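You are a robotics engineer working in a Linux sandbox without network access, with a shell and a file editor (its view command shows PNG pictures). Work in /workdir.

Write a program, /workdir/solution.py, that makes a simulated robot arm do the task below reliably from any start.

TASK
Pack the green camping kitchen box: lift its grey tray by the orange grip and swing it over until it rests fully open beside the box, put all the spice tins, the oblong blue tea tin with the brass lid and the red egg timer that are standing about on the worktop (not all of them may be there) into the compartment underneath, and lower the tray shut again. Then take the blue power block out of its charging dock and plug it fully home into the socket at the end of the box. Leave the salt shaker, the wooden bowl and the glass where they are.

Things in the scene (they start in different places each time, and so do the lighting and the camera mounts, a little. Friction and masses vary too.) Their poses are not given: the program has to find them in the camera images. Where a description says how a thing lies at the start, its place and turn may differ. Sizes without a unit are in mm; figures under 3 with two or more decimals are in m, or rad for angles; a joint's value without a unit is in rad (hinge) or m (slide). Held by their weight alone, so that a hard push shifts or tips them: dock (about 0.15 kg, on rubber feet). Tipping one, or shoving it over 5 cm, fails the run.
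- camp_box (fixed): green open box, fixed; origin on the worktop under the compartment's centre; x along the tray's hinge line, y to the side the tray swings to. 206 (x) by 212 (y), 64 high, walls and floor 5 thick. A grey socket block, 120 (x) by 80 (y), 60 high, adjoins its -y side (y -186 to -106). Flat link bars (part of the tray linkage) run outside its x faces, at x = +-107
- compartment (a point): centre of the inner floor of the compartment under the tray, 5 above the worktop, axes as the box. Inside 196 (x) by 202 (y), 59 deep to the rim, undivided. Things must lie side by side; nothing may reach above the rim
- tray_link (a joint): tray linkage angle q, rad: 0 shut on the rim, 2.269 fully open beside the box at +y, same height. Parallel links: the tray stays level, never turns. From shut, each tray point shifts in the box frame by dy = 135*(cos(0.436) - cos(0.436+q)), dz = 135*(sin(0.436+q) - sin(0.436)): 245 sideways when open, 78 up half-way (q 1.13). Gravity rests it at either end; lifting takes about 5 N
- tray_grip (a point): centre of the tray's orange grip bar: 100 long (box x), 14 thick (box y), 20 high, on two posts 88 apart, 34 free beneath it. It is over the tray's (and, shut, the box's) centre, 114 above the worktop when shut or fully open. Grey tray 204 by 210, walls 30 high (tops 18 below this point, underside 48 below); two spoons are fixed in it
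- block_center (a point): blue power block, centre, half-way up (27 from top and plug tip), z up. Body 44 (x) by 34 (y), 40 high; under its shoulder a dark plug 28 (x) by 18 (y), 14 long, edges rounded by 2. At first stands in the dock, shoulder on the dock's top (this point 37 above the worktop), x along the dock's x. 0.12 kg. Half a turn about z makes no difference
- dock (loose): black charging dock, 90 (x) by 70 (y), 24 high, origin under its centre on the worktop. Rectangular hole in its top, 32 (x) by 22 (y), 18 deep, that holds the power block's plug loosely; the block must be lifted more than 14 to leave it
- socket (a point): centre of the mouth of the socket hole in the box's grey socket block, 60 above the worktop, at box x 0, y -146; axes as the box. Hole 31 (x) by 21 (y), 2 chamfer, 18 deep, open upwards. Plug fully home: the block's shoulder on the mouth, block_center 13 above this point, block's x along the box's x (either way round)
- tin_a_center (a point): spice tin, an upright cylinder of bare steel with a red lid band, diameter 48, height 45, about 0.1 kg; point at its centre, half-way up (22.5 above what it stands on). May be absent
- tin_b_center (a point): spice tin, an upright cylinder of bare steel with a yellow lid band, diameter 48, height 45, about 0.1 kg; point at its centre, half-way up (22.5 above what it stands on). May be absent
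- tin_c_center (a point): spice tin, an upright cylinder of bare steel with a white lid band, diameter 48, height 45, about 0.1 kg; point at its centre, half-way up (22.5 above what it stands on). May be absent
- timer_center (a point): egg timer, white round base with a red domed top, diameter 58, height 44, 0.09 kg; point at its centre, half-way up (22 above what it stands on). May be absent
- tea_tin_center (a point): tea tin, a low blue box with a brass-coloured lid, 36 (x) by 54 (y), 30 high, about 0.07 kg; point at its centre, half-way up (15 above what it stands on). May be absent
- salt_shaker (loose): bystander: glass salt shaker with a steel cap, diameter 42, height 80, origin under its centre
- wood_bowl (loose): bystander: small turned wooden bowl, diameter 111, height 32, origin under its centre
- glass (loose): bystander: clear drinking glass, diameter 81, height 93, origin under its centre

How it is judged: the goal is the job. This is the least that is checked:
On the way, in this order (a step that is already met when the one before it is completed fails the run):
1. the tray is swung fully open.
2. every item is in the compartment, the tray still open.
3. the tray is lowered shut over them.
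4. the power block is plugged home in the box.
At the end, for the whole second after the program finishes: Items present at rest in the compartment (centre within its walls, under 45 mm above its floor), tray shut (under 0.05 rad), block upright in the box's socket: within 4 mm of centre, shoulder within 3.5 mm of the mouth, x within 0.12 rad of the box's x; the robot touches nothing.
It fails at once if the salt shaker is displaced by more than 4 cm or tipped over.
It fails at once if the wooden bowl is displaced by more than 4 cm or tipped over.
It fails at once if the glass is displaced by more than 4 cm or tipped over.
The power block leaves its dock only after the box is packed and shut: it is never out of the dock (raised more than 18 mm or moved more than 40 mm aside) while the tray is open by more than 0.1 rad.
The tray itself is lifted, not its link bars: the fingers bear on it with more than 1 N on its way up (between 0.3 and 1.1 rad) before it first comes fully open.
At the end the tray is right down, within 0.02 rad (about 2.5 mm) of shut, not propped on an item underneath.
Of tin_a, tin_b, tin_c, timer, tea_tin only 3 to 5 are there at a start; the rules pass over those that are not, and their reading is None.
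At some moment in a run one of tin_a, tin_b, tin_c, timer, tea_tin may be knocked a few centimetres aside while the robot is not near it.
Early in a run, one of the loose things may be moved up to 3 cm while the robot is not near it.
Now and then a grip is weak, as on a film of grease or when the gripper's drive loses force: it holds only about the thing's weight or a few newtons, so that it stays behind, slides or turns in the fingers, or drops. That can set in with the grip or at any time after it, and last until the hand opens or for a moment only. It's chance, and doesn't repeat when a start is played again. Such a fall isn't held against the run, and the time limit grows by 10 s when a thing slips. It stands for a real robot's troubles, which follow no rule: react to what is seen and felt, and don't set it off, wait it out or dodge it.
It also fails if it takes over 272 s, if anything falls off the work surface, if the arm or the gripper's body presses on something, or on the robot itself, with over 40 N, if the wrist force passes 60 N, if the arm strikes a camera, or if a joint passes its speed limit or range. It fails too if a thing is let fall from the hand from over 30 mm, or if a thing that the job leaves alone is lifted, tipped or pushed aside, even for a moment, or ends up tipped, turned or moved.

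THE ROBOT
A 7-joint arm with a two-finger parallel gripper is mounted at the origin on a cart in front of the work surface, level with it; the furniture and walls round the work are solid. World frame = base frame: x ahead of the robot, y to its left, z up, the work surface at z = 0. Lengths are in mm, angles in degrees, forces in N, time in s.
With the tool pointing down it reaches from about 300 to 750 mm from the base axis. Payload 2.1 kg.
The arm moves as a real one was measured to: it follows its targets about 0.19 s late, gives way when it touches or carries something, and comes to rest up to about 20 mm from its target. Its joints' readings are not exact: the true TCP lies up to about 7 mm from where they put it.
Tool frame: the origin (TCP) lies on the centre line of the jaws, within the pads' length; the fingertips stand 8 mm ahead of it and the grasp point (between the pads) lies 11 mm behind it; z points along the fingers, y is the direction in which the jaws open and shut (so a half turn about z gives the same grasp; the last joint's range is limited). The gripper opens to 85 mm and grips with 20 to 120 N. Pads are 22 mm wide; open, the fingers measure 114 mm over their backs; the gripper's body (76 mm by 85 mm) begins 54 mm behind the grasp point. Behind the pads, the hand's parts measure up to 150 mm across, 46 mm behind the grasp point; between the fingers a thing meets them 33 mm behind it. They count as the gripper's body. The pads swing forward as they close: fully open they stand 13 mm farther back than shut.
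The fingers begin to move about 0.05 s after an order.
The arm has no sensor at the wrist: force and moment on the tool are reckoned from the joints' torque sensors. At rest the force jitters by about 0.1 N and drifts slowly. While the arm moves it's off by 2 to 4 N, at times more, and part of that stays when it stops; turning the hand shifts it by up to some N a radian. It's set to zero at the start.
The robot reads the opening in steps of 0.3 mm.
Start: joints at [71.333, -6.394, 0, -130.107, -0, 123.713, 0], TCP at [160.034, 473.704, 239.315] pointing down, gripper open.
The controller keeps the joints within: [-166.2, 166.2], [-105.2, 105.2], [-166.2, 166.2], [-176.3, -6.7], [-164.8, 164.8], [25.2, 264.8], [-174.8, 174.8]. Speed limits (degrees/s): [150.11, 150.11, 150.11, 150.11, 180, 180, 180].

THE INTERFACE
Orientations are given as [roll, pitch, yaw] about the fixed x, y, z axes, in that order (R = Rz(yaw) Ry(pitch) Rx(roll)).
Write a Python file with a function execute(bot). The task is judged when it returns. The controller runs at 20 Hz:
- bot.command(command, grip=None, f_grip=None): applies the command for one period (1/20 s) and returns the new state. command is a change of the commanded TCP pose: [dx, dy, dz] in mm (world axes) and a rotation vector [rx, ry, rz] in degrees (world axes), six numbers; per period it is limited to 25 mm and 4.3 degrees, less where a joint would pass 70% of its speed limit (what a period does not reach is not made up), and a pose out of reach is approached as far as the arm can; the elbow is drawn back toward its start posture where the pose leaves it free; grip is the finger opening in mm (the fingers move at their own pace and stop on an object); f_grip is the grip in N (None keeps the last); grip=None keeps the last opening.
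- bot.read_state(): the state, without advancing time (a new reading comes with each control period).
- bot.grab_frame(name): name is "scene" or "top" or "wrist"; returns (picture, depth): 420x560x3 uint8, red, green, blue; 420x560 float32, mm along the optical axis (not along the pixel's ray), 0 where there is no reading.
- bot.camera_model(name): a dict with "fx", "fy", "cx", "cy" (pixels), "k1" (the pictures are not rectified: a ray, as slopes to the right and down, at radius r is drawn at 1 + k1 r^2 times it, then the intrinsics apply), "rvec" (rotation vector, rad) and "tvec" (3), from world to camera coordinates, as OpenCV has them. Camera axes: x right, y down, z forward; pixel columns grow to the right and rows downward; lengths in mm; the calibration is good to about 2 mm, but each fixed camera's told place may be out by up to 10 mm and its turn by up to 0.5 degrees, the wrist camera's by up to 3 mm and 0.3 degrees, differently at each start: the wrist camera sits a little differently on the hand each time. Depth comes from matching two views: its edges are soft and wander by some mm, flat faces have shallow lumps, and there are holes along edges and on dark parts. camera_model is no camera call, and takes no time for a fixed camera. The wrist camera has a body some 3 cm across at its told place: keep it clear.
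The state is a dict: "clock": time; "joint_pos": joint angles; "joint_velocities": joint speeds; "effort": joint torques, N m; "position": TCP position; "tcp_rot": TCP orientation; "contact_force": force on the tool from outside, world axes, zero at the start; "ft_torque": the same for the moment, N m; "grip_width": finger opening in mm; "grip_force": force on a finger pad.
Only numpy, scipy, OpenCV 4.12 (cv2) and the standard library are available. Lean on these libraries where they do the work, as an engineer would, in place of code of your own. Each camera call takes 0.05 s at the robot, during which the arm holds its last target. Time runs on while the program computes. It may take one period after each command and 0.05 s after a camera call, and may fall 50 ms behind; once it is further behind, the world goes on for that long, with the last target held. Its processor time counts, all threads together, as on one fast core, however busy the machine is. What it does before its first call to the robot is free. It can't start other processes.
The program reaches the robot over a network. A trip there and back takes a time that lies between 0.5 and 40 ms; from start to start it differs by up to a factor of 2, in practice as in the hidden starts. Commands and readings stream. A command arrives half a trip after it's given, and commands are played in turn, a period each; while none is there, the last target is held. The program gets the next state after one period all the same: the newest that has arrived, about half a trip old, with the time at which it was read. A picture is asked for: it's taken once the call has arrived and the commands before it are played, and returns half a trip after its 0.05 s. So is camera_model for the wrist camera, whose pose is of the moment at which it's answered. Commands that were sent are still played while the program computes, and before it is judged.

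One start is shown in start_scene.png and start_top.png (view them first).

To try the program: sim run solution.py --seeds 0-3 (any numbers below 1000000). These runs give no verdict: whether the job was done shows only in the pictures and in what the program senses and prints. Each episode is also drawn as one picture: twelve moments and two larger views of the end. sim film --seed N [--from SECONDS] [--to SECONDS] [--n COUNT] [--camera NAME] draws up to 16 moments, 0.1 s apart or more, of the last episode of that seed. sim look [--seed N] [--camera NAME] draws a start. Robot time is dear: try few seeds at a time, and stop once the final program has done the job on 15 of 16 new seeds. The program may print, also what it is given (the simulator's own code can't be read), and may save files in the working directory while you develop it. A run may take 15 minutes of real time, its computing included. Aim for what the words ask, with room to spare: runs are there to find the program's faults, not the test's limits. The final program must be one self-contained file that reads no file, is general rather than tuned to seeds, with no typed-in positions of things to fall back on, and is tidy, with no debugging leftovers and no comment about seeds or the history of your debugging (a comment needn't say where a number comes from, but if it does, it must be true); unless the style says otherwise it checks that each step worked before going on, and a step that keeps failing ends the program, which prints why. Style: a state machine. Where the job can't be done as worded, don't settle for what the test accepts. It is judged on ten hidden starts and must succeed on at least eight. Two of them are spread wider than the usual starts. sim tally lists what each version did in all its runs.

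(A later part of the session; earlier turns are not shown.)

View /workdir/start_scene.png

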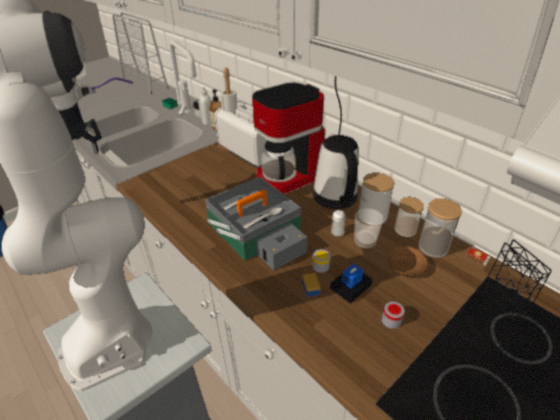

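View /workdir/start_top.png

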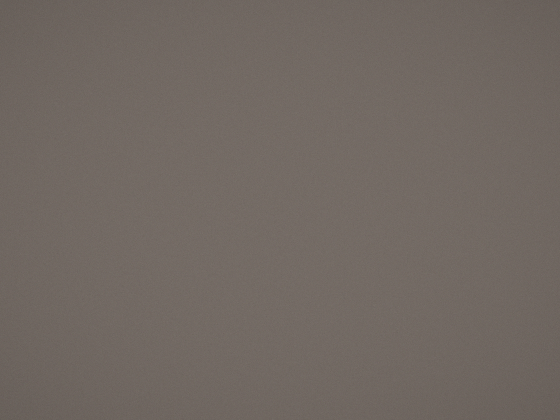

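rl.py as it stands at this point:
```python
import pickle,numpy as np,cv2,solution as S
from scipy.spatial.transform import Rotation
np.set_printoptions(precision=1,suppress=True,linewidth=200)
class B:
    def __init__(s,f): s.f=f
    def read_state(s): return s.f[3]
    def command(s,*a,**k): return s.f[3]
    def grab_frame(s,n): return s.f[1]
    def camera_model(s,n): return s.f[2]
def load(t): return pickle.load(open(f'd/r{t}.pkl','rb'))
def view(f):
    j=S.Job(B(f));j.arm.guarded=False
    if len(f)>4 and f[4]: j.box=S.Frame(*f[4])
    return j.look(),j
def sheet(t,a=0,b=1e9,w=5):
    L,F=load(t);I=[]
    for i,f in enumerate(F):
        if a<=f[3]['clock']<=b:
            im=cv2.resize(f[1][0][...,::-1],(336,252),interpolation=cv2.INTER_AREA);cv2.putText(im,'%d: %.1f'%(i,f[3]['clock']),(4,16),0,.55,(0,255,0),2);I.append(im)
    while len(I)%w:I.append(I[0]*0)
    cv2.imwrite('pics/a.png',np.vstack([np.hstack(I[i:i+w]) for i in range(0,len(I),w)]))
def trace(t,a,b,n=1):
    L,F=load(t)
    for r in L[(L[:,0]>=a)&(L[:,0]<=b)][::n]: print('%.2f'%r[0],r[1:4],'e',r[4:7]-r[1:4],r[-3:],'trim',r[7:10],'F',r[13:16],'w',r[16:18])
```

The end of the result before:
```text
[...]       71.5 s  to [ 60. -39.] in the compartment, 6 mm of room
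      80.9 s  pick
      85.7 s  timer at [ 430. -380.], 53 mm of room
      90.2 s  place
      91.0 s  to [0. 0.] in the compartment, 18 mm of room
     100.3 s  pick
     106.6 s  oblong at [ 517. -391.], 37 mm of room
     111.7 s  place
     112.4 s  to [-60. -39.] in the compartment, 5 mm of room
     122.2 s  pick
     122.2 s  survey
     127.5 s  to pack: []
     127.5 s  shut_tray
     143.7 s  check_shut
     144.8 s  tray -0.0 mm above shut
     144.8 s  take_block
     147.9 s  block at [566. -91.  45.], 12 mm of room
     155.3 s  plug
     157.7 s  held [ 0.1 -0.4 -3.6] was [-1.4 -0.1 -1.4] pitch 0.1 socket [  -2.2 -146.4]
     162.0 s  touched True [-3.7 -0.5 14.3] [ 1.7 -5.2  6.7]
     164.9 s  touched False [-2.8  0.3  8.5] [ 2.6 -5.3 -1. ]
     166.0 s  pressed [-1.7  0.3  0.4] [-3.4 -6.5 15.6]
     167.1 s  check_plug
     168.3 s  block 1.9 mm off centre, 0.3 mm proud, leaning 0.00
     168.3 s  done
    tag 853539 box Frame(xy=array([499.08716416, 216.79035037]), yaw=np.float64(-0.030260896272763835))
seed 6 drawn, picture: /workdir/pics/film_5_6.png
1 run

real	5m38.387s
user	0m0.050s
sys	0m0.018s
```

View /workdir/pics/film_5_6.png

```bash
cd /workdir; python3 -c "
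from rl import *
sheet('853539',w=6)
trace('853539',2.6,14.5,5);print();trace('853539',26,41,4);print();trace('853539',150,167,3)"
```

View /workdir/pics/a.png

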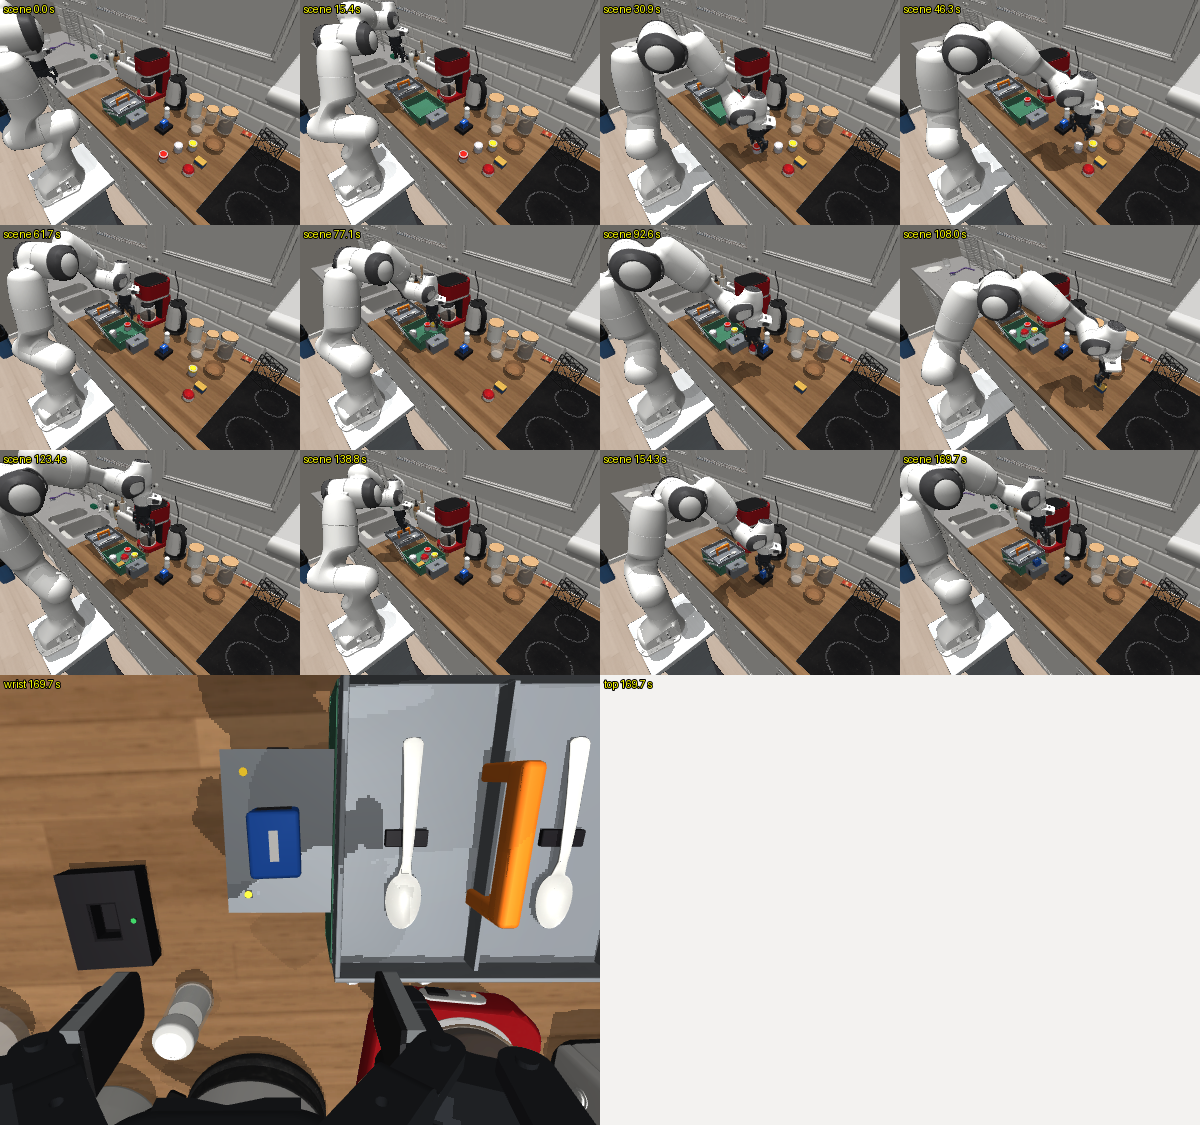

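```text
2.62 [491.2 224.2 270. ] e [-0.3  1.9 -3. ] [ 1.3  0.1 -0.1] trim [1.5 4.6 0.6] F [ 2.2 -4.9 -0.3] w [85.  0.]
2.87 [493.7 222.3 237. ] e [-2.7  3.6 29.2] [ 1.2 -0.3 -0.5] trim [1.6 3.7 2. ] F [ 2.6 -4.7  0.6] w [63.3  0. ]
3.12 [498.2 218.6 175.3] e [-4.1  4.8 61.9] [ 0.7 -1.  -0.5] trim [2.1 2.8 0. ] F [ 2.4 -5.1  2.2] w [50.  0.]
3.37 [499.8 217.3 153.3] e [-2.1  0.9 18.1] [ 0.6 -1.   0.4] trim [ 2.1  2.1 -2.9] F [ 2.9 -6.  -0.9] w [50.  0.]
3.62 [499.8 217.3 153.3] e [-0.5 -0.6 -8.7] [ 0.6 -0.8  0.8] trim [3.1 3.  1.9] F [ 2.4 -6.  -0.5] w [50.  0.]
3.87 [499.8 217.3 153.3] e [ 2.8  1.5 -3.5] [ 0.1 -0.   0.4] trim [2.  2.7 7.8] F [ 2.  -5.7 -1.4] w [50.  0.]
4.12 [499.8 217.3 153.3] e [4.4 2.5 3.2] [-0.4  0.5  0. ] trim [-1.5  0.7  8.5] F [ 2.8 -4.7 -0.2] w [50.  0.]
4.37 [499.8 217.3 153.3] e [1.3 1.3 3.4] [-0.5  0.4 -0.1] trim [-5.1 -1.5  4.6] F [ 3.2 -5.2 -0.3] w [50.  0.]
4.62 [499.8 217.3 153.3] e [-3.1 -0.3 -0.4] [-0.4 -0.2 -0.1] trim [-4.4 -2.1  2.7] F [ 2.6 -6.2  0.1] w [50.  0.]
4.87 [499.8 217.3 153.3] e [-3.8 -0.4 -1.1] [-0.4 -0.3 -0.1] trim [-0.9 -1.7  3.6] F [ 2.4 -5.9  0.1] w [50.  0.]
5.12 [499.8 217.3 153.3] e [-3.8 -0.4 -1.1] [-0.5 -0.3 -0. ] trim [ 2.9 -1.3  4.7] F [ 2.2 -5.9 -0.1] w [50.  0.]
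5.37 [499.8 217.3 152.4] e [-2.4 -0.2  1. ] [-0.5 -0.1 -0.1] trim [ 6.4 -1.   5.6] F [ 1.4 -5.7  0.4] w [50.  0.]
5.62 [499.8 217.3 127.2] e [-0.7 -0.5 26.8] [-0.3  0.1 -0.4] trim [ 7.2 -0.9  4.8] F [ 2.3 -5.6  1.5] w [50.  0.]
5.87 [499.8 217.3 113.3] e [ 1.4 -0.3 20.7] [ 0.  -0.  -0.5] trim [ 7.2 -0.6  1.3] F [ 3.3 -5.2 -0.1] w [50.  0.]
6.12 [499.8 217.3 113.3] e [ 1.7 -0.2 -1.1] [ 0.3 -0.4 -0.4] trim [ 5.7 -0.2 -2.3] F [ 2.4 -4.5  0. ] w [50.  0.]
6.37 [499.8 217.3 113.3] e [ 2.5  1.2 -3.1] [ 0.2 -0.2 -0.1] trim [ 3.7 -0.5  0.8] F [ 2.8 -4.5  0.4] w [50.  0.]
6.62 [499.8 217.3 113.3] e [ 3.   1.7 -3. ] [ 0.1 -0.1  0.1] trim [ 0.9 -2.1  3.8] F [ 2.4 -4.9  0.1] w [50.  0.]
6.87 [499.8 217.3 113.3] e [ 1.6  0.6 -1.7] [ 0.  -0.   0.1] trim [-1.7 -3.4  6.6] F [ 2.8 -4.4 -0.4] w [50.  0.]
7.12 [499.8 217.3 113.3] e [-0.5 -0.4  1.3] [-0.1  0.1  0.1] trim [-2.5 -3.6  7. ] F [ 2.2 -4.7 -0.1] w [50.  0.]
7.37 [499.8 217.3 113.3] e [-1.8 -0.6  2.2] [-0.1  0.1 -0. ] trim [-1.3 -3.   5.1] F [ 2.3 -5.   0.4] w [50.  0.]
7.62 [499.8 217.3 113.3] e [-2.  -0.7  1.9] [-0.1  0.1 -0.1] trim [ 0.6 -2.4  3.1] F [ 2.5 -5.2  0.5] w [50.  0.]
7.87 [499.8 217.3 113.3] e [-1.9 -0.8  1.9] [-0.1  0.1 -0. ] trim [ 2.6 -1.7  1.1] F [ 2.6 -4.9  0.6] w [50.  0.]
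8.12 [499.8 217.3 113.3] e [-1.9 -0.9  1.9] [-0.1  0.1 -0. ] trim [ 2.6 -1.7  1.1] F [ 2.5 -5.   0.4] w [19.4  0. ]
8.37 [499.8 217.4 113.7] e [-1.8  0.2  1.8] [-0.   0.3 -0.2] trim [ 2.6 -1.7  1.1] F [ 0.3 -5.7  3.7] w [12.4 71.1]
8.62 [499.9 219.3 117.4] e [-1.8 -1.6 -1.9] [-0.   0.3 -0.2] trim [ 2.6 -1.7  1.1] F [ 0.4 -5.8  4. ] w [12.4 71.1]
8.87 [500.  223.5 125.1] e [-2.  -5.7 -9.4] [-0.   0.3 -0.2] trim [ 2.6 -1.7  1.1] F [ 1.  -7.   1.7] w [12.4 70.9]
9.12 [500.2 230.6 135.9] e [ -2.2 -12.6 -19.9] [ 0.1  0.3 -0.1] trim [ 2.6 -1.7  1.1] F [ 3.  -8.4 -3.6] w [12.4 70.1]
9.37 [500.6 241.3 148.8] e [ -2.3 -20.3 -27. ] [ 0.3  0.  -0.1] trim [ 2.6 -1.7  1.1] F [  1.5 -11.9  -3.6] w [12.4 70.2]
9.62 [501.  256.1 162.4] e [ -2.3 -26.2 -25.9] [ 0.3 -0.  -0.1] trim [ 2.6 -1.7  1.1] F [  1.2 -11.3  -1.6] w [12.4 70.4]
9.87 [501.6 275.2 175. ] e [ -2.2 -31.6 -22. ] [ 0.3  0.  -0. ] trim [ 2.6 -1.7  1.1] F [  0.  -11.1  -0.7] w [12.4 70.5]
10.12 [502.4 298.  184.8] e [ -2.1 -35.1 -15.4] [ 0.2  0.3 -0. ] trim [ 2.6 -1.7  1.1] F [ 1.2 -9.8  0.8] w [12.4 70.7]
10.37 [503.2 323.6 190.4] e [ -1.9 -35.2  -7. ] [-0.1  0.9 -0.1] trim [ 2.6 -1.7  1.1] F [ 3.6 -9.1 -0.1] w [12.4 70.5]
10.62 [504.  350.2 190.9] e [ -1.6 -35.8   0.3] [-0.2  1.  -0. ] trim [ 2.6 -1.7  1.1] F [ 4.  -7.7  2.2] w [12.4 70.7]
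10.87 [504.8 376.1 186.3] e [ -1.1 -33.2   7.4] [-0.4  1.2 -0. ] trim [ 2.6 -1.7  1.1] F [ 4.7 -6.5  2.7] w [12.4 70.9]
11.12 [505.6 399.6 177.2] e [ -0.6 -28.2  12.8] [-0.6  1.3 -0.1] trim [ 2.6 -1.7  1.1] F [ 5.2 -5.7  3.4] w [12.4 71. ]
11.37 [506.2 419.5 165.1] e [ -0.2 -22.2  15.9] [-0.8  1.3 -0.1] trim [ 2.6 -1.7  1.1] F [ 5.6 -4.   3.3] w [12.4 71. ]
11.62 [506.7 435.2 151.6] e [  0.2 -16.6  17. ] [-0.8  1.2 -0.1] trim [ 2.6 -1.7  1.1] F [ 6.9 -2.2  1.8] w [12.4 70.9]
11.87 [507.  446.7 138.4] e [  0.5 -11.9  16.6] [-0.7  0.9 -0.1] trim [ 2.6 -1.7  1.1] F [ 6.4 -1.9  1. ] w [12.4 70.8]
12.12 [507.3 454.5 127.1] e [ 0.8 -7.  13.6] [-0.7  0.8 -0.1] trim [ 2.6 -1.7  1.1] F [ 6.1 -1.4  0.3] w [12.4 70.6]
12.37 [507.4 459.2 118.7] e [ 1.  -3.   9.2] [-0.8  0.7 -0.1] trim [ 2.6 -1.7  1.1] F [ 6.9 -1.6  1.1] w [12.4 70.5]
12.62 [507.5 461.5 114.2] e [ 1.2 -0.2  4.5] [-0.8  0.7 -0.2] trim [ 2.6 -1.7  1.1] F [ 7.7 -1.4 -0.1] w [12.4 70.5]
12.87 [507.5 461.9 109.7] e [1.4 0.9 6.3] [-0.7  0.8 -0.2] trim [ 2.6 -1.7  1.1] F [ 3.5 -4.7  2.9] w [12.4 71.1]
13.12 [507.5 461.9 108.4] e [1.4 0.9 7.5] [-0.6  0.8 -0.2] trim [ 2.6 -1.7  1.1] F [ 3.3 -4.8  3.9] w [12.4 71.2]
13.37 [508.9 462.8 115.9] e [ 0. -0. -0.] [ 0.  0. -0.] trim [ 2.6 -1.7  1.1] F [ 3.3 -4.7  4.6] w [12.4 71.3]
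13.62 [508.9 462.8 115.9] e [0.  0.  0.1] [ 0.1  0.1 -0. ] trim [ 2.6 -1.7  1.1] F [ 4.  -4.1 -2.4] w [13.9 14.7]
13.87 [508.9 462.8 115.9] e [ 1.1 -1.7 -0.4] [0.2 0.2 0.1] trim [ 2.6 -1.7  1.1] F [ 3.1 -6.3  0.3] w [49.4  0. ]
14.12 [508.9 462.8 121.8] e [ 1.4 -2.  -6.3] [0.3 0.2 0.1] trim [ 2.4 -1.4  1.2] F [ 2.9 -6.2  0. ] w [50.  0.]
14.37 [508.9 462.8 160.4] e [  2.2  -0.7 -40.6] [0.1 0.5 0. ] trim [ 1.6 -0.3  2.4] F [ 3.7 -5.4 -1.3] w [50.  0.]

26.13 [ 416.5 -181.5  122.1] e [-3.8  0.5 -3.9] [ 0.2 -0.3  0.4] trim [ 1.1 -7.6 -1.3] F [ 2.2 -5.7  0.4] w [85.  0.]
26.38 [ 416.3 -181.   103. ] e [-3.4 -0.1 15.3] [ 0.2 -0.2  0.4] trim [ 2.5 -7.8  0.1] F [ 2.2 -5.7  0.5] w [72.2  0. ]
26.58 [ 416.  -180.1   72. ] e [-0.3 -2.1 39. ] [0.5 0.3 0.4] trim [ 3.7 -7.7  0.1] F [ 2.5 -4.9  1.7] w [72.  0.]
26.78 [ 416.  -180.    66.8] e [-1.1 -1.8 16.2] [0.5 0.1 0.3] trim [ 4.  -6.9 -3.3] F [ 2.5 -4.5  0.6] w [72.  0.]
26.98 [ 416.  -180.    66.8] e [-3.7 -0.8 -3.7] [ 0.3 -0.5  0. ] trim [ 5.7 -5.9 -4.6] F [ 2.6 -5.5 -0.5] w [72.  0.]
27.18 [ 416.  -180.    66.8] e [-2.8 -0.4 -5.9] [ 0.2 -0.5 -0.2] trim [ 8.8 -5.4  0. ] F [ 2.2 -6.2  0.7] w [72.  0.]
27.38 [ 416.  -180.    66.8] e [ 2.3 -0.8 -3.1] [ 0.2  0.  -0.2] trim [ 9.5 -5.   4. ] F [ 2.4 -5.6  1.1] w [72.  0.]
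27.58 [ 416.  -180.    66.8] e [ 5.2 -1.3 -1.3] [ 0.2  0.4 -0.1] trim [ 6.6 -4.2  5.8] F [ 2.6 -4.9  0.5] w [72.  0.]
27.78 [ 416.  -180.    66.8] e [ 5.5 -2.  -0.4] [ 0.1  0.5 -0. ] trim [ 2.3 -3.   6.6] F [ 1.9 -4.9  0.5] w [72.  0.]
27.98 [ 416.  -180.    66.8] e [ 5.4 -2.6  0.6] [0.2 0.6 0.1] trim [-2.2 -1.2  6.5] F [ 2.  -5.2  0.4] w [72.  0.]
28.18 [ 416.  -180.    66.8] e [ 2.2 -1.2  0.5] [0.  0.3 0.1] trim [-5.7  0.6  6. ] F [ 2.7 -5.7  0.8] w [72.  0.]
28.38 [ 416.  -180.    66.8] e [-1.5  0.9  0.1] [-0.1  0.1  0. ] trim [-6.3  0.9  5.7] F [ 3.1 -5.   0.3] w [72.  0.]
28.58 [ 416.  -180.    66.8] e [-2.7  1.7  0.2] [-0.1 -0.  -0. ] trim [-4.6 -0.1  5.7] F [ 3.2 -5.1 -0.2] w [72.  0.]
28.78 [ 416.  -180.    65.3] e [-2.7  1.6  1.7] [-0.1 -0.  -0. ] trim [-2.6 -1.4  5.6] F [ 3.3 -5.3 -0.2] w [72.  0.]
28.98 [ 416.  -180.    54.7] e [-2.8  1.4 12.2] [-0.1 -0.   0. ] trim [-1.3 -2.1  5.4] F [ 2.9 -5.3 -0.4] w [72.  0.]
29.18 [ 416.  -180.    39.8] e [-4.2  1.9 24.3] [-0.3 -0.3  0. ] trim [ 0.1 -2.8  3.4] F [ 2.6 -6.1  0.3] w [72.  0.]
29.38 [ 416.  -180.    29.2] e [-5.   2.3 21.8] [-0.3 -0.5  0. ] trim [ 2.4 -3.8  0.5] F [ 2.4 -4.6  1.1] w [72.  0.]
29.58 [ 416.  -180.    27.8] e [-5.8  2.6  6.8] [-0.3 -0.5 -0. ] trim [ 4.9 -5.  -2.3] F [ 3.8 -4.1 -0.5] w [72.  0.]
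29.78 [ 416.  -180.    27.8] e [-4.4  1.9 -0.9] [-0.2 -0.4 -0. ] trim [ 7.6 -6.1 -2.9] F [ 2.8 -5.4  1. ] w [72.  0.]
29.98 [ 416.  -180.    27.8] e [-0.8  0.3 -1.1] [-0.1 -0.1 -0. ] trim [ 9.7 -7.  -1.8] F [ 1.6 -4.5  1.3] w [72.  0.]
30.18 [ 416.  -180.    27.8] e [ 1.9 -0.8  0.2] [ 0.   0.1 -0.1] trim [ 9.5 -6.9 -1.3] F [ 1.9 -4.6  0.9] w [72.  0.]
30.38 [ 416.  -180.    27.8] e [ 2.4 -1.   0.5] [ 0.1  0.2 -0.1] trim [ 7.7 -6.1 -1.7] F [ 1.9 -5.2  0.7] w [72.  0.]
30.58 [ 416.  -180.    27.8] e [ 2.4 -1.   0.5] [ 0.   0.2 -0.1] trim [ 5.8 -5.3 -2.1] F [ 1.9 -5.1  0.8] w [72.  0.]
30.78 [ 416.  -180.    27.8] e [ 2.2 -1.   0.2] [ 0.   0.1 -0.1] trim [ 3.9 -4.5 -2.4] F [ 2.2 -5.1  0.8] w [72.  0.]
30.98 [ 416.  -180.    27.8] e [ 2.  -0.9 -0.1] [ 0.   0.1 -0.1] trim [ 3.5 -4.3 -2.5] F [ 2.1 -4.9  1. ] w [56.6  0. ]
31.18 [ 416.  -180.    27.8] e [ 2.  -0.9  0.1] [ 0.   0.1 -0. ] trim [ 3.5 -4.3 -2.5] F [ 1.3 -5.   3.8] w [46.5 51.8]
31.38 [ 416.  -180.    48.3] e [  2.   -0.9 -20.4] [ 0.   0.1 -0. ] trim [ 2.8 -4.  -2.5] F [ 1.5 -5.1  2.8] w [46.5 51.9]
31.58 [ 416.  -180.    92.1] e [  2.4  -1.  -58.8] [ 0.   0.1 -0. ] trim [ 1.7 -3.5 -0.8] F [ 1.4 -5.6 -2.7] w [46.5 51.5]
31.78 [ 416.  -180.   121.4] e [  4.2  -1.4 -52.8] [-0.1 -0.1 -0. ] trim [ 0.4 -3.1  2.1] F [ 2.3 -6.  -2.3] w [46.5 51.5]
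31.98 [ 417.5 -175.5  122.8] e [  4.2  -6.1 -10.4] [0.1 0.6 0. ] trim [-2.1 -2.3  4.9] F [ 3.  -4.9 -0.1] w [46.5 51.5]
32.18 [ 424.1 -155.7  122.8] e [ -3.9 -21.8   3.7] [ 0.1  0.7 -0.4] trim [-4.5 -1.5  4.4] F [ 1.9 -5.9  0.4] w [46.5 51.5]
32.38 [ 435.4 -121.6  122.8] e [-14.5 -39.1   0.4] [-0.   0.2 -0.7] trim [-4.8 -0.2  2.9] F [ 1.9 -5.9 -0.3] w [46.5 51.5]
32.58 [450.6 -75.7 122.8] e [-20.3 -50.4  -1. ] [ 0.  -0.  -0.6] trim [-3.1  1.1  3.1] F [ 1.6 -5.5 -1.5] w [46.5 51.5]
32.78 [468.7 -21.4 122.8] e [-25.9 -55.6  -0.5] [ 0.2  0.1 -0.5] trim [-0.9  0.8  3.6] F [ 2.6 -5.1 -1.2] w [46.5 51.5]
32.98 [488.1  37.1 122.8] e [-29.1 -59.6   2.8] [ 0.1  0.4 -0.2] trim [ 1.9 -1.5  3.3] F [ 2.6 -5.2 -1.6] w [46.5 51.5]
33.18 [507.6  95.7 122.8] e [-28.9 -61.8   4.9] [-0.3  0.5  0.1] trim [ 4.8 -3.9  1.5] F [ 1.4 -4.5 -1.1] w [46.5 51.5]
33.38 [525.6 150.  122.8] e [-26.4 -61.2   4.2] [-0.4  0.3  0.2] trim [ 7.7 -5.2 -0.8] F [ 1.7 -5.4 -0.2] w [46.5 51.5]
33.58 [540.8 195.8 122.8] e [-21.6 -55.1   1.7] [-0.3 -0.   0.1] trim [10.2 -4.9 -2.4] F [ 2.3 -5.8 -0.8] w [46.5 51.5]
33.78 [552.2 229.9 122.8] e [-15.2 -42.5  -1. ] [-0.3 -0.3  0.1] trim [11.7 -3.8 -2.8] F [ 2.1 -5.5  0.3] w [46.5 51.5]
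33.98 [558.7 249.8 122.8] e [ -8.3 -24.5  -3. ] [-0.4 -0.5  0. ] trim [12.2 -3.2 -1.9] F [ 2.4 -3.7 -0.3] w [46.5 51.5]
34.18 [560.2 254.3 121.6] e [-0.4 -7.  -2.9] [-0.3 -0.6  0.1] trim [11.9 -3.6 -0.2] F [ 3.2 -5.1 -1.3] w [46.5 51.5]
34.38 [560.2 254.3 106. ] e [ 4.2 -1.4 11.4] [-0.1 -0.4  0.1] trim [10.3 -4.   1.8] F [ 3.6 -4.5 -0.5] w [46.5 51.5]
34.58 [560.2 254.3 104.8] e [ 2.4 -4.5  4.2] [ 0.5 -1.   0.2] trim [ 7.9 -2.5  2.5] F [ 2.  -4.8 -0.8] w [46.5 51.5]
34.78 [560.2 254.3 104.8] e [ 2.  -3.7 -0.2] [ 0.8 -1.   0.1] trim [6.3 1.1 2.6] F [ 1.7 -5.2 -1.4] w [46.5 51.5]
34.98 [560.2 254.3 104.8] e [3.5 1.  0.1] [ 0.7 -0.3 -0.2] trim [4.3 2.8 2.9] F [ 1.4 -5.7 -1.6] w [46.5 51.5]
35.18 [560.2 254.3 104.8] e [ 3.7  3.3 -1.7] [ 0.6  0.3 -0.4] trim [1.4 1.  3.2] F [ 1.5 -5.  -0.9] w [46.5 51.5]
35.38 [560.2 254.3 104.8] e [ 2.9  1.6 -4.5] [ 0.5  0.4 -0.1] trim [-1.4 -1.3  5.5] F [ 1.8 -4.3 -1.4] w [46.5 51.5]
35.58 [560.2 254.3 104.8] e [ 1.2 -0.7 -3.8] [0.3 0.3 0.6] trim [-3.2 -1.8  9.2] F [ 2.6 -4.6 -2.2] w [46.5 51.5]
35.78 [560.2 254.3 104.8] e [ 0.1 -0.9  0.5] [-0.   0.4  1. ] trim [-3.8 -1.1 11. ] F [ 2.7 -5.2 -1.4] w [46.5 51.5]
35.98 [560.2 254.3 104.8] e [-0.5  0.1  3.4] [-0.2  0.5  0.7] trim [-3.6 -0.6  9.5] F [ 2.2 -4.9 -1.3] w [46.5 51.5]
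36.18 [560.2 254.3 104.8] e [-1.1  0.3  3. ] [-0.2  0.4  0.2] trim [-3.  -0.9  6.8] F [ 2.  -4.5 -1.3] w [46.5 51.5]
36.38 [560.2 254.3 104.8] e [-1.5 -0.6  2.3] [-0.1  0.3 -0.1] trim [-2.  -0.9  4.6] F [ 2.1 -5.  -1.3] w [46.5 51.5]
36.58 [560.2 254.3 102.9] e [-1.4 -1.3  3.9] [-0.1  0.3 -0.2] trim [-1.  -0.3  3.3] F [ 2.1 -4.7 -1.3] w [46.5 51.5]
36.78 [560.2 254.3  94.9] e [-2.  -1.6 10.2] [ 0.   0.2 -0.1] trim [-0.3  0.4  2.3] F [ 2.6 -4.6 -0.8] w [46.5 51.5]
36.98 [560.2 254.3  82.1] e [-4.6 -2.4 15.7] [ 0.3 -0.5 -0.1] trim [1.  1.3 1.2] F [ 2.3 -5.6 -0.6] w [46.5 51.5]
37.18 [560.2 254.3  66.8] e [-5.4 -2.4 18.1] [ 0.4 -0.8 -0.1] trim [3.6 2.5 0.2] F [ 2.1 -5.3 -0.9] w [46.5 51.5]
37.38 [560.2 254.3  51.9] e [-4.  -1.5 16.4] [ 0.2 -0.6 -0. ] trim [ 5.9  3.5 -0.2] F [ 2.5 -5.4 -1.5] w [46.5 51.5]
37.58 [560.2 254.3  40.1] e [-2.7 -1.  11.8] [ 0.  -0.3 -0. ] trim [7.6 4.1 0.3] F [ 1.6 -5.1 -0.5] w [46.5 51.5]
37.78 [560.2 254.3  33.6] e [-2.1 -0.8  5.9] [-0.1 -0.2 -0. ] trim [8.8 4.5 1.3] F [ 2.  -5.8 -1.3] w [46.5 51.5]
37.98 [560.2 254.3  32.8] e [-1.  -0.3  0.7] [-0.1 -0.  -0. ] trim [9.6 4.8 2.3] F [ 1.8 -6.   2.6] w [46.5 51.8]
38.18 [560.2 254.3  32.8] e [0.9 0.5 1.6] [-0.1  0.1  0. ] trim [9.7 4.8 2.3] F [ 3.  -5.5 -1.2] w [46.5 51.6]
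38.38 [560.2 254.3  32.8] e [1.6 0.9 2.2] [-0.1  0.2  0.1] trim [9.6 4.7 2.2] F [ 2.7 -5.8 -0.1] w [56.4  0. ]
38.58 [560.2 254.3  38.1] e [ 2.2  1.2 -2.7] [-0.1  0.3  0.1] trim [9.3 4.6 1.9] F [ 2.3 -5.3  0.1] w [56.6  0. ]
38.78 [560.2 254.3  72.8] e [  4.2   2.2 -35.7] [-0.3  0.5  0.1] trim [8.1 4.  0.9] F [ 2.2 -5.6 -0.8] w [56.6  0. ]
38.98 [560.2 254.3 107.4] e [  9.3   4.1 -50.9] [-0.4  0.9  0. ] trim [5.5 2.5 3.1] F [ 1.7 -5.  -0.2] w [56.6  0. ]
39.18 [560.2 254.3 117.8] e [ 10.4   3.8 -20.9] [-0.3  0.9  0. ] trim [2.6 0.5 6. ] F [ 2.9 -5.7  0.1] w [57.8  0. ]
39.38 [558.1 251.  125.6] e [ 9.5  5.4 -4.9] [-0.1  0.6  0. ] trim [-0.3 -1.1  5.9] F [ 2.3 -5.2  0.5] w [84.4  0. ]
39.58 [549.4 237.7 137.1] e [ 15.1  15.  -10.1] [ 0.1  0.1 -0. ] trim [-3.2 -1.9  3.9] F [ 1.4 -4.9  0.1] w [85.  0.]
39.78 [546.6 233.5 149.2] e [ 10.8   8.5 -17.9] [ 0.3 -0.2 -0. ] trim [-6.  -3.1  4.3] F [ 2.6 -5.5 -0.3] w [85.  0.]
39.98 [538.8 221.5 190.3] e [ 11.4  13.4 -46.8] [ 0.4 -0.4 -0. ] trim [-8.5 -3.7  6.2] F [ 2.4 -4.8 -1.4] w [85.  0.]
40.18 [530.9 209.6 231.3] e [ 12.   15.5 -50.4] [ 0.5 -0.4 -0. ] trim [-10.   -4.5   9. ] F [ 1.8 -4.4 -0.5] w [85.  0.]
40.38 [528.7 206.3 242.8] e [  5.3   5.3 -10.8] [0.2 0.1 0.1] trim [-11.5  -5.3   9.5] F [ 1.8 -5.   0.3] w [85.  0.]
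40.58 [528.7 206.3 242.8] e [-3.1 -2.  12.6] [-0.2  0.6  0.1] trim [-11.7  -5.1   7.4] F [ 2.2 -4.7  1.2] w [85.  0.]
40.78 [528.7 206.3 242.8] e [-9.  -4.1  7.5] [ 0.  -0.1  0. ] trim [-11.7  -5.1   7.4] F [ 2.8 -5.1 -0.8] w [85.  0.]
40.98 [528.7 206.3 242.8] e [-10.6  -4.7   5.4] [ 0.1 -0.3  0. ] trim [-11.7  -5.1   7.4] F [ 2.3 -4.7 -0.8] w [85.  0.]

150.02 [565.6 -90.9  84.9] e [ 5.2 -0.3 -1.2] [0.  0.3 0. ] trim [ 6.7 -2.4  4. ] F [ 2.5 -5.7 -0. ] w [58.1  0. ]
150.17 [565.6 -90.9  84.9] e [ 5.3  0.1 -1.2] [-0.   0.3  0. ] trim [ 3.6 -2.3  4.7] F [ 2.8 -5.5  0.1] w [58.1  0. ]
150.32 [565.6 -90.9  84.9] e [ 5.2 -0.1 -1.3] [-0.1  0.3  0. ] trim [ 0.4 -2.3  5.5] F [ 2.8 -5.5  0.1] w [58.1  0. ]
150.47 [565.6 -90.9  84.9] e [ 5.  -0.4 -1.3] [-0.1  0.3  0.1] trim [-2.7 -2.2  6.2] F [ 2.6 -5.3 -0.1] w [58.1  0. ]
150.62 [565.6 -90.9  84.9] e [ 3.5 -0.4 -1.1] [-0.2  0.3  0.1] trim [-5.5 -2.   7. ] F [ 2.8 -5.3  0. ] w [58.1  0. ]
150.77 [565.6 -90.9  84.9] e [ 1.2  0.1 -0.5] [-0.2  0.2  0.2] trim [-7.2 -1.8  7.5] F [ 2.8 -5.3  0.2] w [58.1  0. ]
150.92 [565.6 -90.9  84.9] e [-0.9  0.6  0.4] [-0.2  0.2  0.1] trim [-7.4 -2.   7.7] F [ 2.8 -5.5 -0.1] w [58.1  0. ]
151.07 [565.6 -90.9  84.9] e [-1.9  0.8  1.1] [-0.1  0.2  0. ] trim [-6.6 -2.4  7.3] F [ 2.7 -5.4 -0.1] w [58.1  0. ]
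151.22 [565.6 -90.9  84.6] e [-2.1  0.6  1.6] [-0.1  0.1 -0. ] trim [-5.4 -2.8  6.6] F [ 2.8 -5.4 -0.1] w [58.1  0. ]
151.37 [565.6 -90.9  79.2] e [-2.1  0.4  6.9] [ 0.   0.1 -0. ] trim [-4.7 -3.   6.2] F [ 2.8 -5.5 -0.2] w [58.1  0. ]
151.52 [565.6 -90.9  69.3] e [-2.7  0.4 16.4] [ 0.   0.1 -0. ] trim [-3.9 -3.2  5.5] F [ 2.9 -5.   0.3] w [58.1  0. ]
151.67 [565.6 -90.9  58. ] e [-5.4  0.7 23.7] [-0.1 -0.4  0. ] trim [-2.6 -3.3  3.6] F [ 2.6 -5.2 -0.4] w [58.1  0. ]
151.82 [565.6 -90.9  49.2] e [-7.5  0.8 22.5] [-0.1 -0.9  0. ] trim [-0.6 -3.6  1.4] F [ 1.8 -5.5  0.2] w [58.1  0. ]
151.97 [565.6 -90.9  45.9] e [-7.6  0.7 12.7] [-0.1 -0.9  0. ] trim [ 1.6 -3.9 -0.7] F [ 2.8 -4.9  0.3] w [58.1  0. ]
152.12 [565.6 -90.9  45.9] e [-7.   0.6  2. ] [-0.  -0.8  0. ] trim [ 3.8 -4.1 -1.9] F [ 2.5 -5.1 -0.4] w [58.1  0. ]
152.27 [565.6 -90.9  45.9] e [-5.9  0.5 -2.4] [ 0.  -0.5  0. ] trim [ 5.9 -4.3 -1.5] F [ 2.5 -5.1 -0.9] w [58.1  0. ]
152.42 [565.6 -90.9  45.9] e [-4.2  0.4 -2.1] [ 0.  -0.2  0. ] trim [ 8.7 -4.6 -0. ] F [ 2.7 -4.7 -0.8] w [58.1  0. ]
152.57 [565.6 -90.9  45.9] e [-1.6  0.2 -0.4] [0.  0.1 0. ] trim [10.7 -4.8  1. ] F [ 2.2 -5.  -1.6] w [58.1  0. ]
152.72 [565.6 -90.9  45.9] e [ 1.2 -0.1  1.5] [0.1 0.4 0. ] trim [11.1 -4.8  0.8] F [ 2.5 -5.1 -1. ] w [58.1  0. ]
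152.87 [565.6 -90.9  45.9] e [ 2.7 -0.2  2.3] [0.1 0.5 0. ] trim [10.  -4.7 -0.3] F [ 2.2 -5.2 -0.7] w [58.1  0. ]
153.02 [565.6 -90.9  45.9] e [ 2.5 -0.2  1.5] [0.  0.4 0. ] trim [ 8.3 -4.6 -1.6] F [ 2.7 -5.  -0.5] w [58.1  0. ]
153.17 [565.6 -90.9  45.9] e [ 1.8 -0.2 -0. ] [ 0.   0.3 -0. ] trim [ 7.  -4.4 -2.3] F [ 3.3 -4.9  0.3] w [58.1  0. ]
153.32 [565.6 -90.9  45.9] e [ 1.1 -0.2 -1.3] [ 0.   0.2 -0. ] trim [ 6.  -4.3 -2. ] F [ 3.3 -4.8  0.4] w [58.1  0. ]
153.47 [565.6 -90.9  45.9] e [ 0.9 -0.3 -1.7] [ 0.   0.1 -0. ] trim [ 5.4 -4.2 -1.1] F [ 3.5 -4.8  0.6] w [58.1  0. ]
153.62 [565.6 -90.9  45.9] e [ 0.9 -0.2 -1.7] [ 0.   0.1 -0. ] trim [ 4.9 -4.  -0.1] F [ 3.5 -5.   0.5] w [58.1  0. ]
153.77 [565.6 -90.9  45.9] e [ 0.9 -0.1 -1.7] [ 0.   0.1 -0. ] trim [ 4.3 -3.9  1. ] F [ 3.5 -5.   0.4] w [58.1  0. ]
153.92 [565.6 -90.9  45.9] e [ 0.9 -0.1 -1.7] [ 0.   0.1 -0. ] trim [ 3.8 -3.9  2. ] F [ 3.3 -5.   0.3] w [58.1  0. ]
154.07 [565.6 -90.9  45.9] e [ 0.9 -0.1 -1.7] [ 0.   0.1 -0. ] trim [ 3.2 -3.8  3. ] F [ 3.3 -5.1  0.4] w [58.1  0. ]
154.22 [565.6 -90.9  45.9] e [ 0.9 -0.1 -1.7] [ 0.   0.1 -0. ] trim [ 2.6 -3.8  4. ] F [ 3.3 -5.1  0.5] w [58.1  0. ]
154.37 [565.6 -90.9  45.9] e [ 0.9 -0.2 -1.7] [0.  0.1 0. ] trim [ 2.3 -3.7  4.7] F [ 3.5 -5.   0.4] w [56.6  0. ]
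154.52 [565.6 -90.9  45.9] e [ 0.9 -0.1 -1.7] [ 0.   0.1 -0. ] trim [ 2.3 -3.7  4.7] F [ 2.9 -5.9  1.7] w [34.7  1.3]
154.67 [565.6 -90.9  45.9] e [ 1.4 -0.2 -0.4] [ 0.   0.2 -0. ] trim [ 2.3 -3.7  4.7] F [ 3.  -4.8 -0.6] w [33.2 68.4]
154.82 [565.6 -90.9  49.1] e [ 1.3 -0.2 -3.6] [ 0.   0.2 -0. ] trim [ 2.3 -3.7  4.8] F [ 3.1 -4.6 -0.7] w [33.2 68.4]
154.97 [565.6 -90.9  56.9] e [  1.2  -0.2 -11.5] [ 0.   0.2 -0. ] trim [ 2.3 -3.7  5.1] F [ 3.3 -4.8 -0.7] w [33.2 68.4]
155.12 [565.6 -90.9  65.5] e [  1.   -0.1 -17.9] [-0.  0. -0.] trim [ 2.3 -3.7  6.3] F [ 2.4 -5.  -1.2] w [33.2 68.4]
155.27 [565.6 -90.9  70.6] e [  1.7  -0.  -15. ] [-0.  0. -0.] trim [ 2.3 -3.7  8.4] F [ 2.9 -5.  -1.1] w [33.2 68.4]
155.42 [565.6 -90.9  76.6] e [  2.5  -0.1 -10.8] [-0.1  0.1 -0. ] trim [ 2.  -3.7 10.2] F [ 3.2 -5.4 -1.4] w [33.2 68.4]
155.57 [565.6 -90.9 100.5] e [  2.4  -0.  -26.7] [-0.1  0.1 -0. ] trim [ 1.1 -3.7 10.4] F [ 2.7 -5.5 -0.8] w [33.2 68.4]
155.72 [565.6 -90.9 124.4] e [  1.8   0.1 -37.4] [-0.1 -0.1 -0. ] trim [ 0.3 -3.7 10.5] F [ 2.6 -5.6 -1.7] w [33.2 68.4]
155.87 [565.4 -90.1 130. ] e [  2.9  -0.6 -19.1] [-0.2 -0.1 -0. ] trim [-0.4 -3.8 11.7] F [ 2.  -4.5 -1.7] w [33.2 68.4]
156.02 [563.6 -78.2 130. ] e [  4.8 -12.3   2. ] [-0.1  0.2 -0.1] trim [-1.5 -3.9 11.6] F [ 2.6 -4.6 -0.5] w [33.2 68.5]
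156.17 [559.9 -54.1 130. ] e [  8.1 -31.7   8.7] [-0.1  0.3 -0.1] trim [-2.6 -3.7  9.5] F [ 3.1 -6.1 -0.5] w [33.2 68.5]
156.32 [555.1 -22.2 130.1] e [  9.4 -47.1   4.8] [-0.2 -0.3 -0. ] trim [-3.9 -2.5  7.3] F [ 2.9 -6.5 -1.6] w [33.2 68.5]
156.47 [549.9  11.8 130.1] e [  8.6 -50.6  -0.3] [-0.3 -1.1 -0.1] trim [-4.7 -1.2  6.2] F [ 3.  -6.9 -1.3] w [33.2 68.5]
156.62 [545.3  41.7 130.1] e [  6.3 -42.4  -2.2] [-0.2 -1.6 -0.3] trim [-4.8 -1.3  6.6] F [ 2.6 -5.5 -0.7] w [33.2 68.5]
156.77 [542.2  62.1 130.1] e [  3.2 -27.4  -1.5] [ 0.  -1.4 -0.4] trim [-4.4 -3.2  7.4] F [ 1.9 -4.6 -1.3] w [33.2 68.5]
156.92 [541.1  69.3 130.1] e [ -0.7 -10.2   0. ] [ 0.2 -0.9 -0.3] trim [-3.4 -5.4  7.7] F [ 2.  -4.5 -1.8] w [33.2 68.4]
157.07 [541.1  69.3 130.1] e [-3.2 -0.3  1.1] [ 0.3 -0.4 -0.1] trim [-2.1 -7.5  7.6] F [ 1.2 -4.4 -0.1] w [33.2 68.5]
157.22 [541.1  69.3 130.1] e [-3.2 -0.8  1.4] [ 0.3 -0.1  0.1] trim [-1.7 -8.   7.4] F [ 1.8 -5.9 -0.7] w [33.2 68.5]
157.37 [541.1  69.3 130.1] e [-2.6 -2.9  1.2] [0.3 0.1 0.3] trim [-1.7 -8.   7.4] F [ 1.7 -5.9 -1. ] w [33.2 68.5]
157.52 [541.1  69.3 130.1] e [-2.4 -3.9  1.1] [0.3 0.1 0.4] trim [-1.7 -8.   7.4] F [ 2.1 -5.8 -1.1] w [33.2 68.5]
157.78 [536.4  69.4 127.2] e [ 2.4 -4.6  4. ] [0.3 0.1 0.4] trim [-1.4 -7.5  7.3] F [ 2.  -5.4 -1.2] w [33.2 68.5]
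157.93 [516.7  69.7 114.7] e [21.1 -5.  15.3] [0.4 0.1 0.4] trim [-0.6 -5.8  6.9] F [ 2.9 -5.7 -0.6] w [33.2 68.5]
158.08 [497.1  70.  102.3] e [31.5 -4.4 19.2] [0.5 0.1 0.2] trim [-0.7 -4.2  6.4] F [ 3.6 -4.7  0.1] w [33.2 68.5]
158.23 [492.4  70.1  99.3] e [17.4 -2.6  7.2] [ 0.5 -0.2 -0.2] trim [-2.1 -2.9  6.2] F [ 2.2 -4.7  0.1] w [33.2 68.4]
158.38 [492.4  70.1  99.3] e [ 1.7 -1.1 -2.7] [ 0.5 -0.4 -0.4] trim [-3.4 -1.8  7.9] F [ 2.  -5.4 -1.7] w [33.2 68.4]
158.53 [492.4  70.1  99.3] e [-3.3 -0.7 -2.6] [ 0.5 -0.2 -0.4] trim [-1.7 -1.3 10.6] F [ 2.7 -5.3 -1. ] w [33.2 68.4]
158.68 [492.4  70.1  99.3] e [-2.3 -1.1  1.9] [ 0.5  0.3 -0.4] trim [ 0.5 -0.8 11.5] F [ 3.1 -4.6 -0.4] w [33.2 68.4]
158.83 [492.4  70.1  99.3] e [-0.7 -1.8  5. ] [ 0.5  0.6 -0.3] trim [ 1.5 -0.   9.6] F [ 3.3 -5.1 -0.3] w [33.2 68.4]
158.98 [492.4  70.1  99.3] e [-0.6 -1.7  5.3] [ 0.3  0.6 -0. ] trim [1.9 1.1 6.5] F [ 3.1 -5.2 -0.4] w [33.2 68.5]
159.13 [492.4  70.1  99.3] e [-0.8 -0.8  5.3] [0.1 0.6 0.2] trim [2.3 1.9 3.4] F [ 3.4 -5.3 -1. ] w [33.2 68.5]
159.28 [492.4  70.1  99.3] e [-1.2  0.2  4.5] [-0.   0.5  0.3] trim [2.8 2.2 0.3] F [ 3.2 -5.4 -0.3] w [33.2 68.5]
159.43 [492.4  70.1  99.3] e [-2.5  0.7  2. ] [-0.   0.2  0.4] trim [ 3.7  1.9 -2. ] F [ 3.4 -4.5 -0.4] w [33.2 68.5]
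159.58 [492.4  70.1  99.3] e [-4.   0.4 -1.3] [-0.  -0.2  0.4] trim [ 5.6  1.5 -2.5] F [ 3.  -3.9  0. ] w [33.2 68.5]
159.73 [492.4  70.1  99.3] e [-4.7 -0.2 -3.4] [ 0.  -0.4  0.5] trim [ 8.2  1.4 -1.2] F [ 2.8 -4.1 -0.1] w [33.2 68.5]
159.88 [492.4  70.1  99.3] e [-3.  -0.3 -3.1] [ 0.  -0.3  0.5] trim [10.8  1.6  0.9] F [ 2.6 -4.2  0.2] w [33.2 68.5]
160.03 [492.4  70.1  99.3] e [ 0.2  0.  -1.3] [-0.   0.   0.5] trim [12.   1.8  2.4] F [ 2.9 -4.  -0.5] w [33.2 68.5]
160.18 [492.4  70.1  99.3] e [2.7 0.5 0.6] [-0.   0.3  0.4] trim [11.3  1.6  2.7] F [ 3.2 -4.6 -0.4] w [33.2 68.4]
160.33 [492.4  70.1  99.3] e [3.5 0.7 1.1] [-0.   0.4  0.2] trim [9.4 1.3 2.2] F [ 2.5 -4.3 -0.5] w [33.2 68.4]
160.48 [492.4  70.1  99.3] e [3.5 0.6 1.1] [-0.   0.4  0.1] trim [7.3 0.9 1.6] F [ 2.7 -4.4 -0.8] w [33.2 68.4]
160.63 [492.4  70.1  99.3] e [3.4 0.4 0.9] [-0.   0.3 -0.1] trim [5.2 0.6 0.9] F [ 2.9 -4.3 -0.7] w [33.2 68.4]
160.78 [492.4  70.1  99.3] e [3.3 0.3 0.5] [-0.   0.3 -0.1] trim [3.2 0.4 0.5] F [ 2.8 -4.4 -0.9] w [33.2 68.4]
160.93 [492.4  70.1  99.3] e [ 2.8  0.2 -0.1] [ 0.   0.2 -0.1] trim [1.3 0.2 0.3] F [ 3.1 -4.8 -1.1] w [33.2 68.4]
161.08 [492.4  70.1  99.3] e [ 1.5  0.1 -1. ] [ 0.   0.1 -0.1] trim [-0.2  0.1  0.5] F [ 2.5 -4.7 -1. ] w [33.2 68.4]
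161.23 [492.4  70.1  99.2] e [ 0.3  0.  -1.7] [ 0.  -0.  -0.1] trim [-0.8  0.1  1.3] F [ 1.9 -5.3 -1.3] w [33.2 68.4]
161.38 [492.4  70.1  97.8] e [-0.3  0.  -0.7] [ 0.  -0.1 -0.1] trim [-0.8  0.1  2. ] F [ 2.3 -5.2 -1.3] w [33.2 68.4]
161.53 [492.4  70.1  95.1] e [-0.5  0.   1.9] [ 0.  -0.1 -0. ] trim [-0.7  0.1  2.7] F [ 2.4 -5.3 -1. ] w [33.2 68.4]
161.68 [492.4  70.1  91.7] e [-1.2 -0.2  4.8] [ 0.  -0.2 -0. ] trim [-0.5  0.1  3.1] F [ 2.5 -5.1 -0.8] w [33.2 68.4]
161.83 [492.4  70.1  88.7] e [-2.5 -0.4  6.8] [ 0.1 -0.4 -0. ] trim [0.1 0.2 2.8] F [ 2.2 -4.8 -0.4] w [33.2 68.4]
161.98 [492.4  70.1  86.7] e [-3.7 -0.5  6.9] [ 0.1 -0.5 -0. ] trim [1.2 0.4 1.8] F [ 1.7 -5.2  6.7] w [33.2 69.2]
162.13 [494.5  69.9  98.5] e [-5.1 -0.1 -4.8] [ 0.  -0.3 -0. ] trim [1.5 0.4 1.4] F [ 1.5 -4.6  2.3] w [33.2 68.9]
162.28 [495.4  70.   99.3] e [-5.7 -0.2 -5.4] [ 0.  -0.4 -0. ] trim [1.6 0.3 1.6] F [ 2.1 -4.9 -0.5] w [33.2 68.7]
162.43 [495.4  70.   99.3] e [-4.5 -0.6 -4.6] [ 0.  -0.3  0.1] trim [3.4 0.4 3.6] F [ 1.5 -5.1 -0.4] w [33.2 68.7]
162.58 [495.4  70.   99.3] e [-2.8 -0.7 -3.5] [ 0.  -0.1  0.1] trim [5.6 0.8 5.9] F [ 2.1 -6.1 -0.7] w [33.2 68.6]
162.73 [495.4  70.   99.3] e [-0.2 -0.3 -1.6] [-0.   0.2  0.1] trim [6.7 1.1 7.5] F [ 1.9 -5.2 -0.6] w [33.2 68.6]
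162.88 [495.4  70.   99.3] e [2.3 0.3 0.3] [-0.1  0.5  0.1] trim [6.3 1.2 8.1] F [ 2.4 -5.5 -0.3] w [33.2 68.5]
163.03 [495.4  70.   99.3] e [3.5 0.6 1.1] [-0.1  0.6  0. ] trim [4.6 0.9 7.7] F [ 2.8 -5.5 -1.1] w [33.2 68.5]
163.18 [495.4  70.   99.3] e [3.1 0.6 1. ] [-0.1  0.5  0. ] trim [2.5 0.5 7.1] F [ 2.8 -5.5 -1.2] w [33.2 68.5]
163.33 [495.4  70.   99.3] e [2.  0.4 0.6] [-0.   0.3 -0. ] trim [0.9 0.2 6.6] F [ 3.  -5.6 -1.1] w [33.2 68.5]
163.48 [495.4  70.   99.3] e [1.  0.1 0.2] [ 0.   0.1 -0. ] trim [-0.1  0.   6.3] F [ 3.1 -5.2 -1. ] w [33.2 68.5]
163.63 [495.4  70.   99.3] e [ 0.4 -0.1  0. ] [ 0.  -0.1 -0. ] trim [-0.5  0.   6.2] F [ 3.  -5.2 -0.9] w [33.2 68.5]
163.78 [495.4  70.   99. ] e [ 0.2 -0.1  0.3] [ 0.  -0.1 -0. ] trim [-0.7  0.1  6.2] F [ 2.9 -4.8 -1. ] w [33.2 68.5]
163.93 [495.4  70.   97. ] e [0.2 0.  2.3] [ 0.  -0.1 -0. ] trim [-0.8  0.1  6.2] F [ 3.  -4.8 -1. ] w [33.2 68.5]
164.08 [495.4  70.   94. ] e [0.2 0.1 5.3] [ 0.  -0.1 -0. ] trim [-0.8  0.1  6.1] F [ 2.9 -4.8 -1. ] w [33.2 68.5]
164.23 [495.4  70.   90.6] e [-0.3  0.   8.3] [ 0.  -0.2 -0. ] trim [-0.9  0.1  5.3] F [ 3.3 -4.8 -1.1] w [33.2 68.5]
164.38 [495.4  70.   87.9] e [-2.1 -0.3  9.5] [ 0.1 -0.4 -0. ] trim [-0.5  0.1  3.8] F [ 3.  -4.8 -0.4] w [33.2 68.5]
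164.53 [495.4  70.   86.4] e [-4.1 -0.5  7.8] [ 0.1 -0.8 -0. ] trim [0.5 0.2 1.9] F [ 2.9 -5.  -0.1] w [33.2 68.5]
164.68 [495.4  70.   86.3] e [-3.8  0.3  6.3] [ 0.  -0.7 -0. ] trim [1.9 0.3 0.1] F [ 2.8 -4.9 -0.1] w [33.2 68.6]
164.83 [495.4  70.   86.3] e [-3.1  0.2  2.7] [ 0.  -0.6 -0. ] trim [ 3.2  0.2 -1.6] F [ 2.7 -4.8 -0.9] w [33.2 68.6]
164.98 [495.4  70.   86. ] e [-2.1  0.2 -0.2] [-0.  -0.5  0. ] trim [ 3.9  0.1 -2.1] F [ 2.5 -5.2 -0.8] w [33.2 68.6]
165.13 [495.4  70.   84.1] e [-1.6  0.2 -0.1] [-0.1 -0.4  0. ] trim [ 3.9  0.1 -2.1] F [ 2.8 -5.1  0. ] w [33.2 68.5]
165.28 [495.4  70.   80.9] e [-1.6  0.2  2. ] [-0.1 -0.4  0. ] trim [ 3.9  0.1 -2.1] F [ 3.1 -4.7  0.4] w [33.2 68.5]
165.43 [495.4  70.   76.7] e [-1.6  0.2  4.2] [-0.1 -0.4  0. ] trim [ 3.9  0.1 -2.1] F [ 3.7 -5.4  0.7] w [33.2 68.5]
165.58 [495.4  70.   72.1] e [-1.6  0.3  7.9] [-0.1 -0.4  0. ] trim [ 3.9  0.1 -2.1] F [ 0.3 -5.5  6.9] w [33.2 69.1]
165.73 [495.4  70.   67.5] e [-1.7  0.3 12.3] [-0.1 -0.3  0. ] trim [ 3.9  0.1 -2.1] F [-1.7 -6.2 11.8] w [33.2 69.4]
165.88 [495.4  70.   67.5] e [-1.7  0.3 12.3] [-0.1 -0.3  0. ] trim [ 3.9  0.1 -2.1] F [-3.3 -6.5 15.7] w [33.2 69.8]
166.03 [495.4  70.   67.5] e [-1.7  0.3 12.3] [-0.1 -0.3  0. ] trim [ 3.9  0.1 -2.1] F [-3.4 -6.5 15.6] w [33.2 69.8]
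166.18 [493.7  70.3  79.8] e [0.1 0.  0.1] [-0.  0.  0.] trim [ 3.9  0.1 -2.1] F [-0.5 -6.4  8.3] w [33.2 69.3]
166.33 [493.7  70.3  79.8] e [0.1 0.  0.2] [-0.  0.  0.] trim [ 3.9  0.1 -2.1] F [-0.2 -6.2  7.2] w [33.2 69.2]
166.48 [493.7  70.3  79.8] e [-0.1 -0.  -0.2] [-0. -0.  0.] trim [ 3.9  0.1 -2.1] F [ 3.1 -5.9  1.4] w [41.6  0. ]
166.63 [493.7  70.3  79.8] e [-0.3 -0.2 -0.6] [-0.  -0.1  0. ] trim [ 3.9  0.1 -2.1] F [ 2.9 -5.9  1.4] w [43.4  0. ]
166.78 [493.7  70.3  90.9] e [ -0.3  -0.3 -11.7] [-0.  -0.1  0. ] trim [ 4.   0.2 -1.9] F [ 3.  -5.9  1.3] w [43.4  0. ]
166.93 [493.7  70.3 113.2] e [  0.2  -0.2 -33.3] [-0.  0.  0.] trim [ 4.1  0.3 -1.4] F [ 2.9 -5.8 -0.1] w [43.4  0. ]
```

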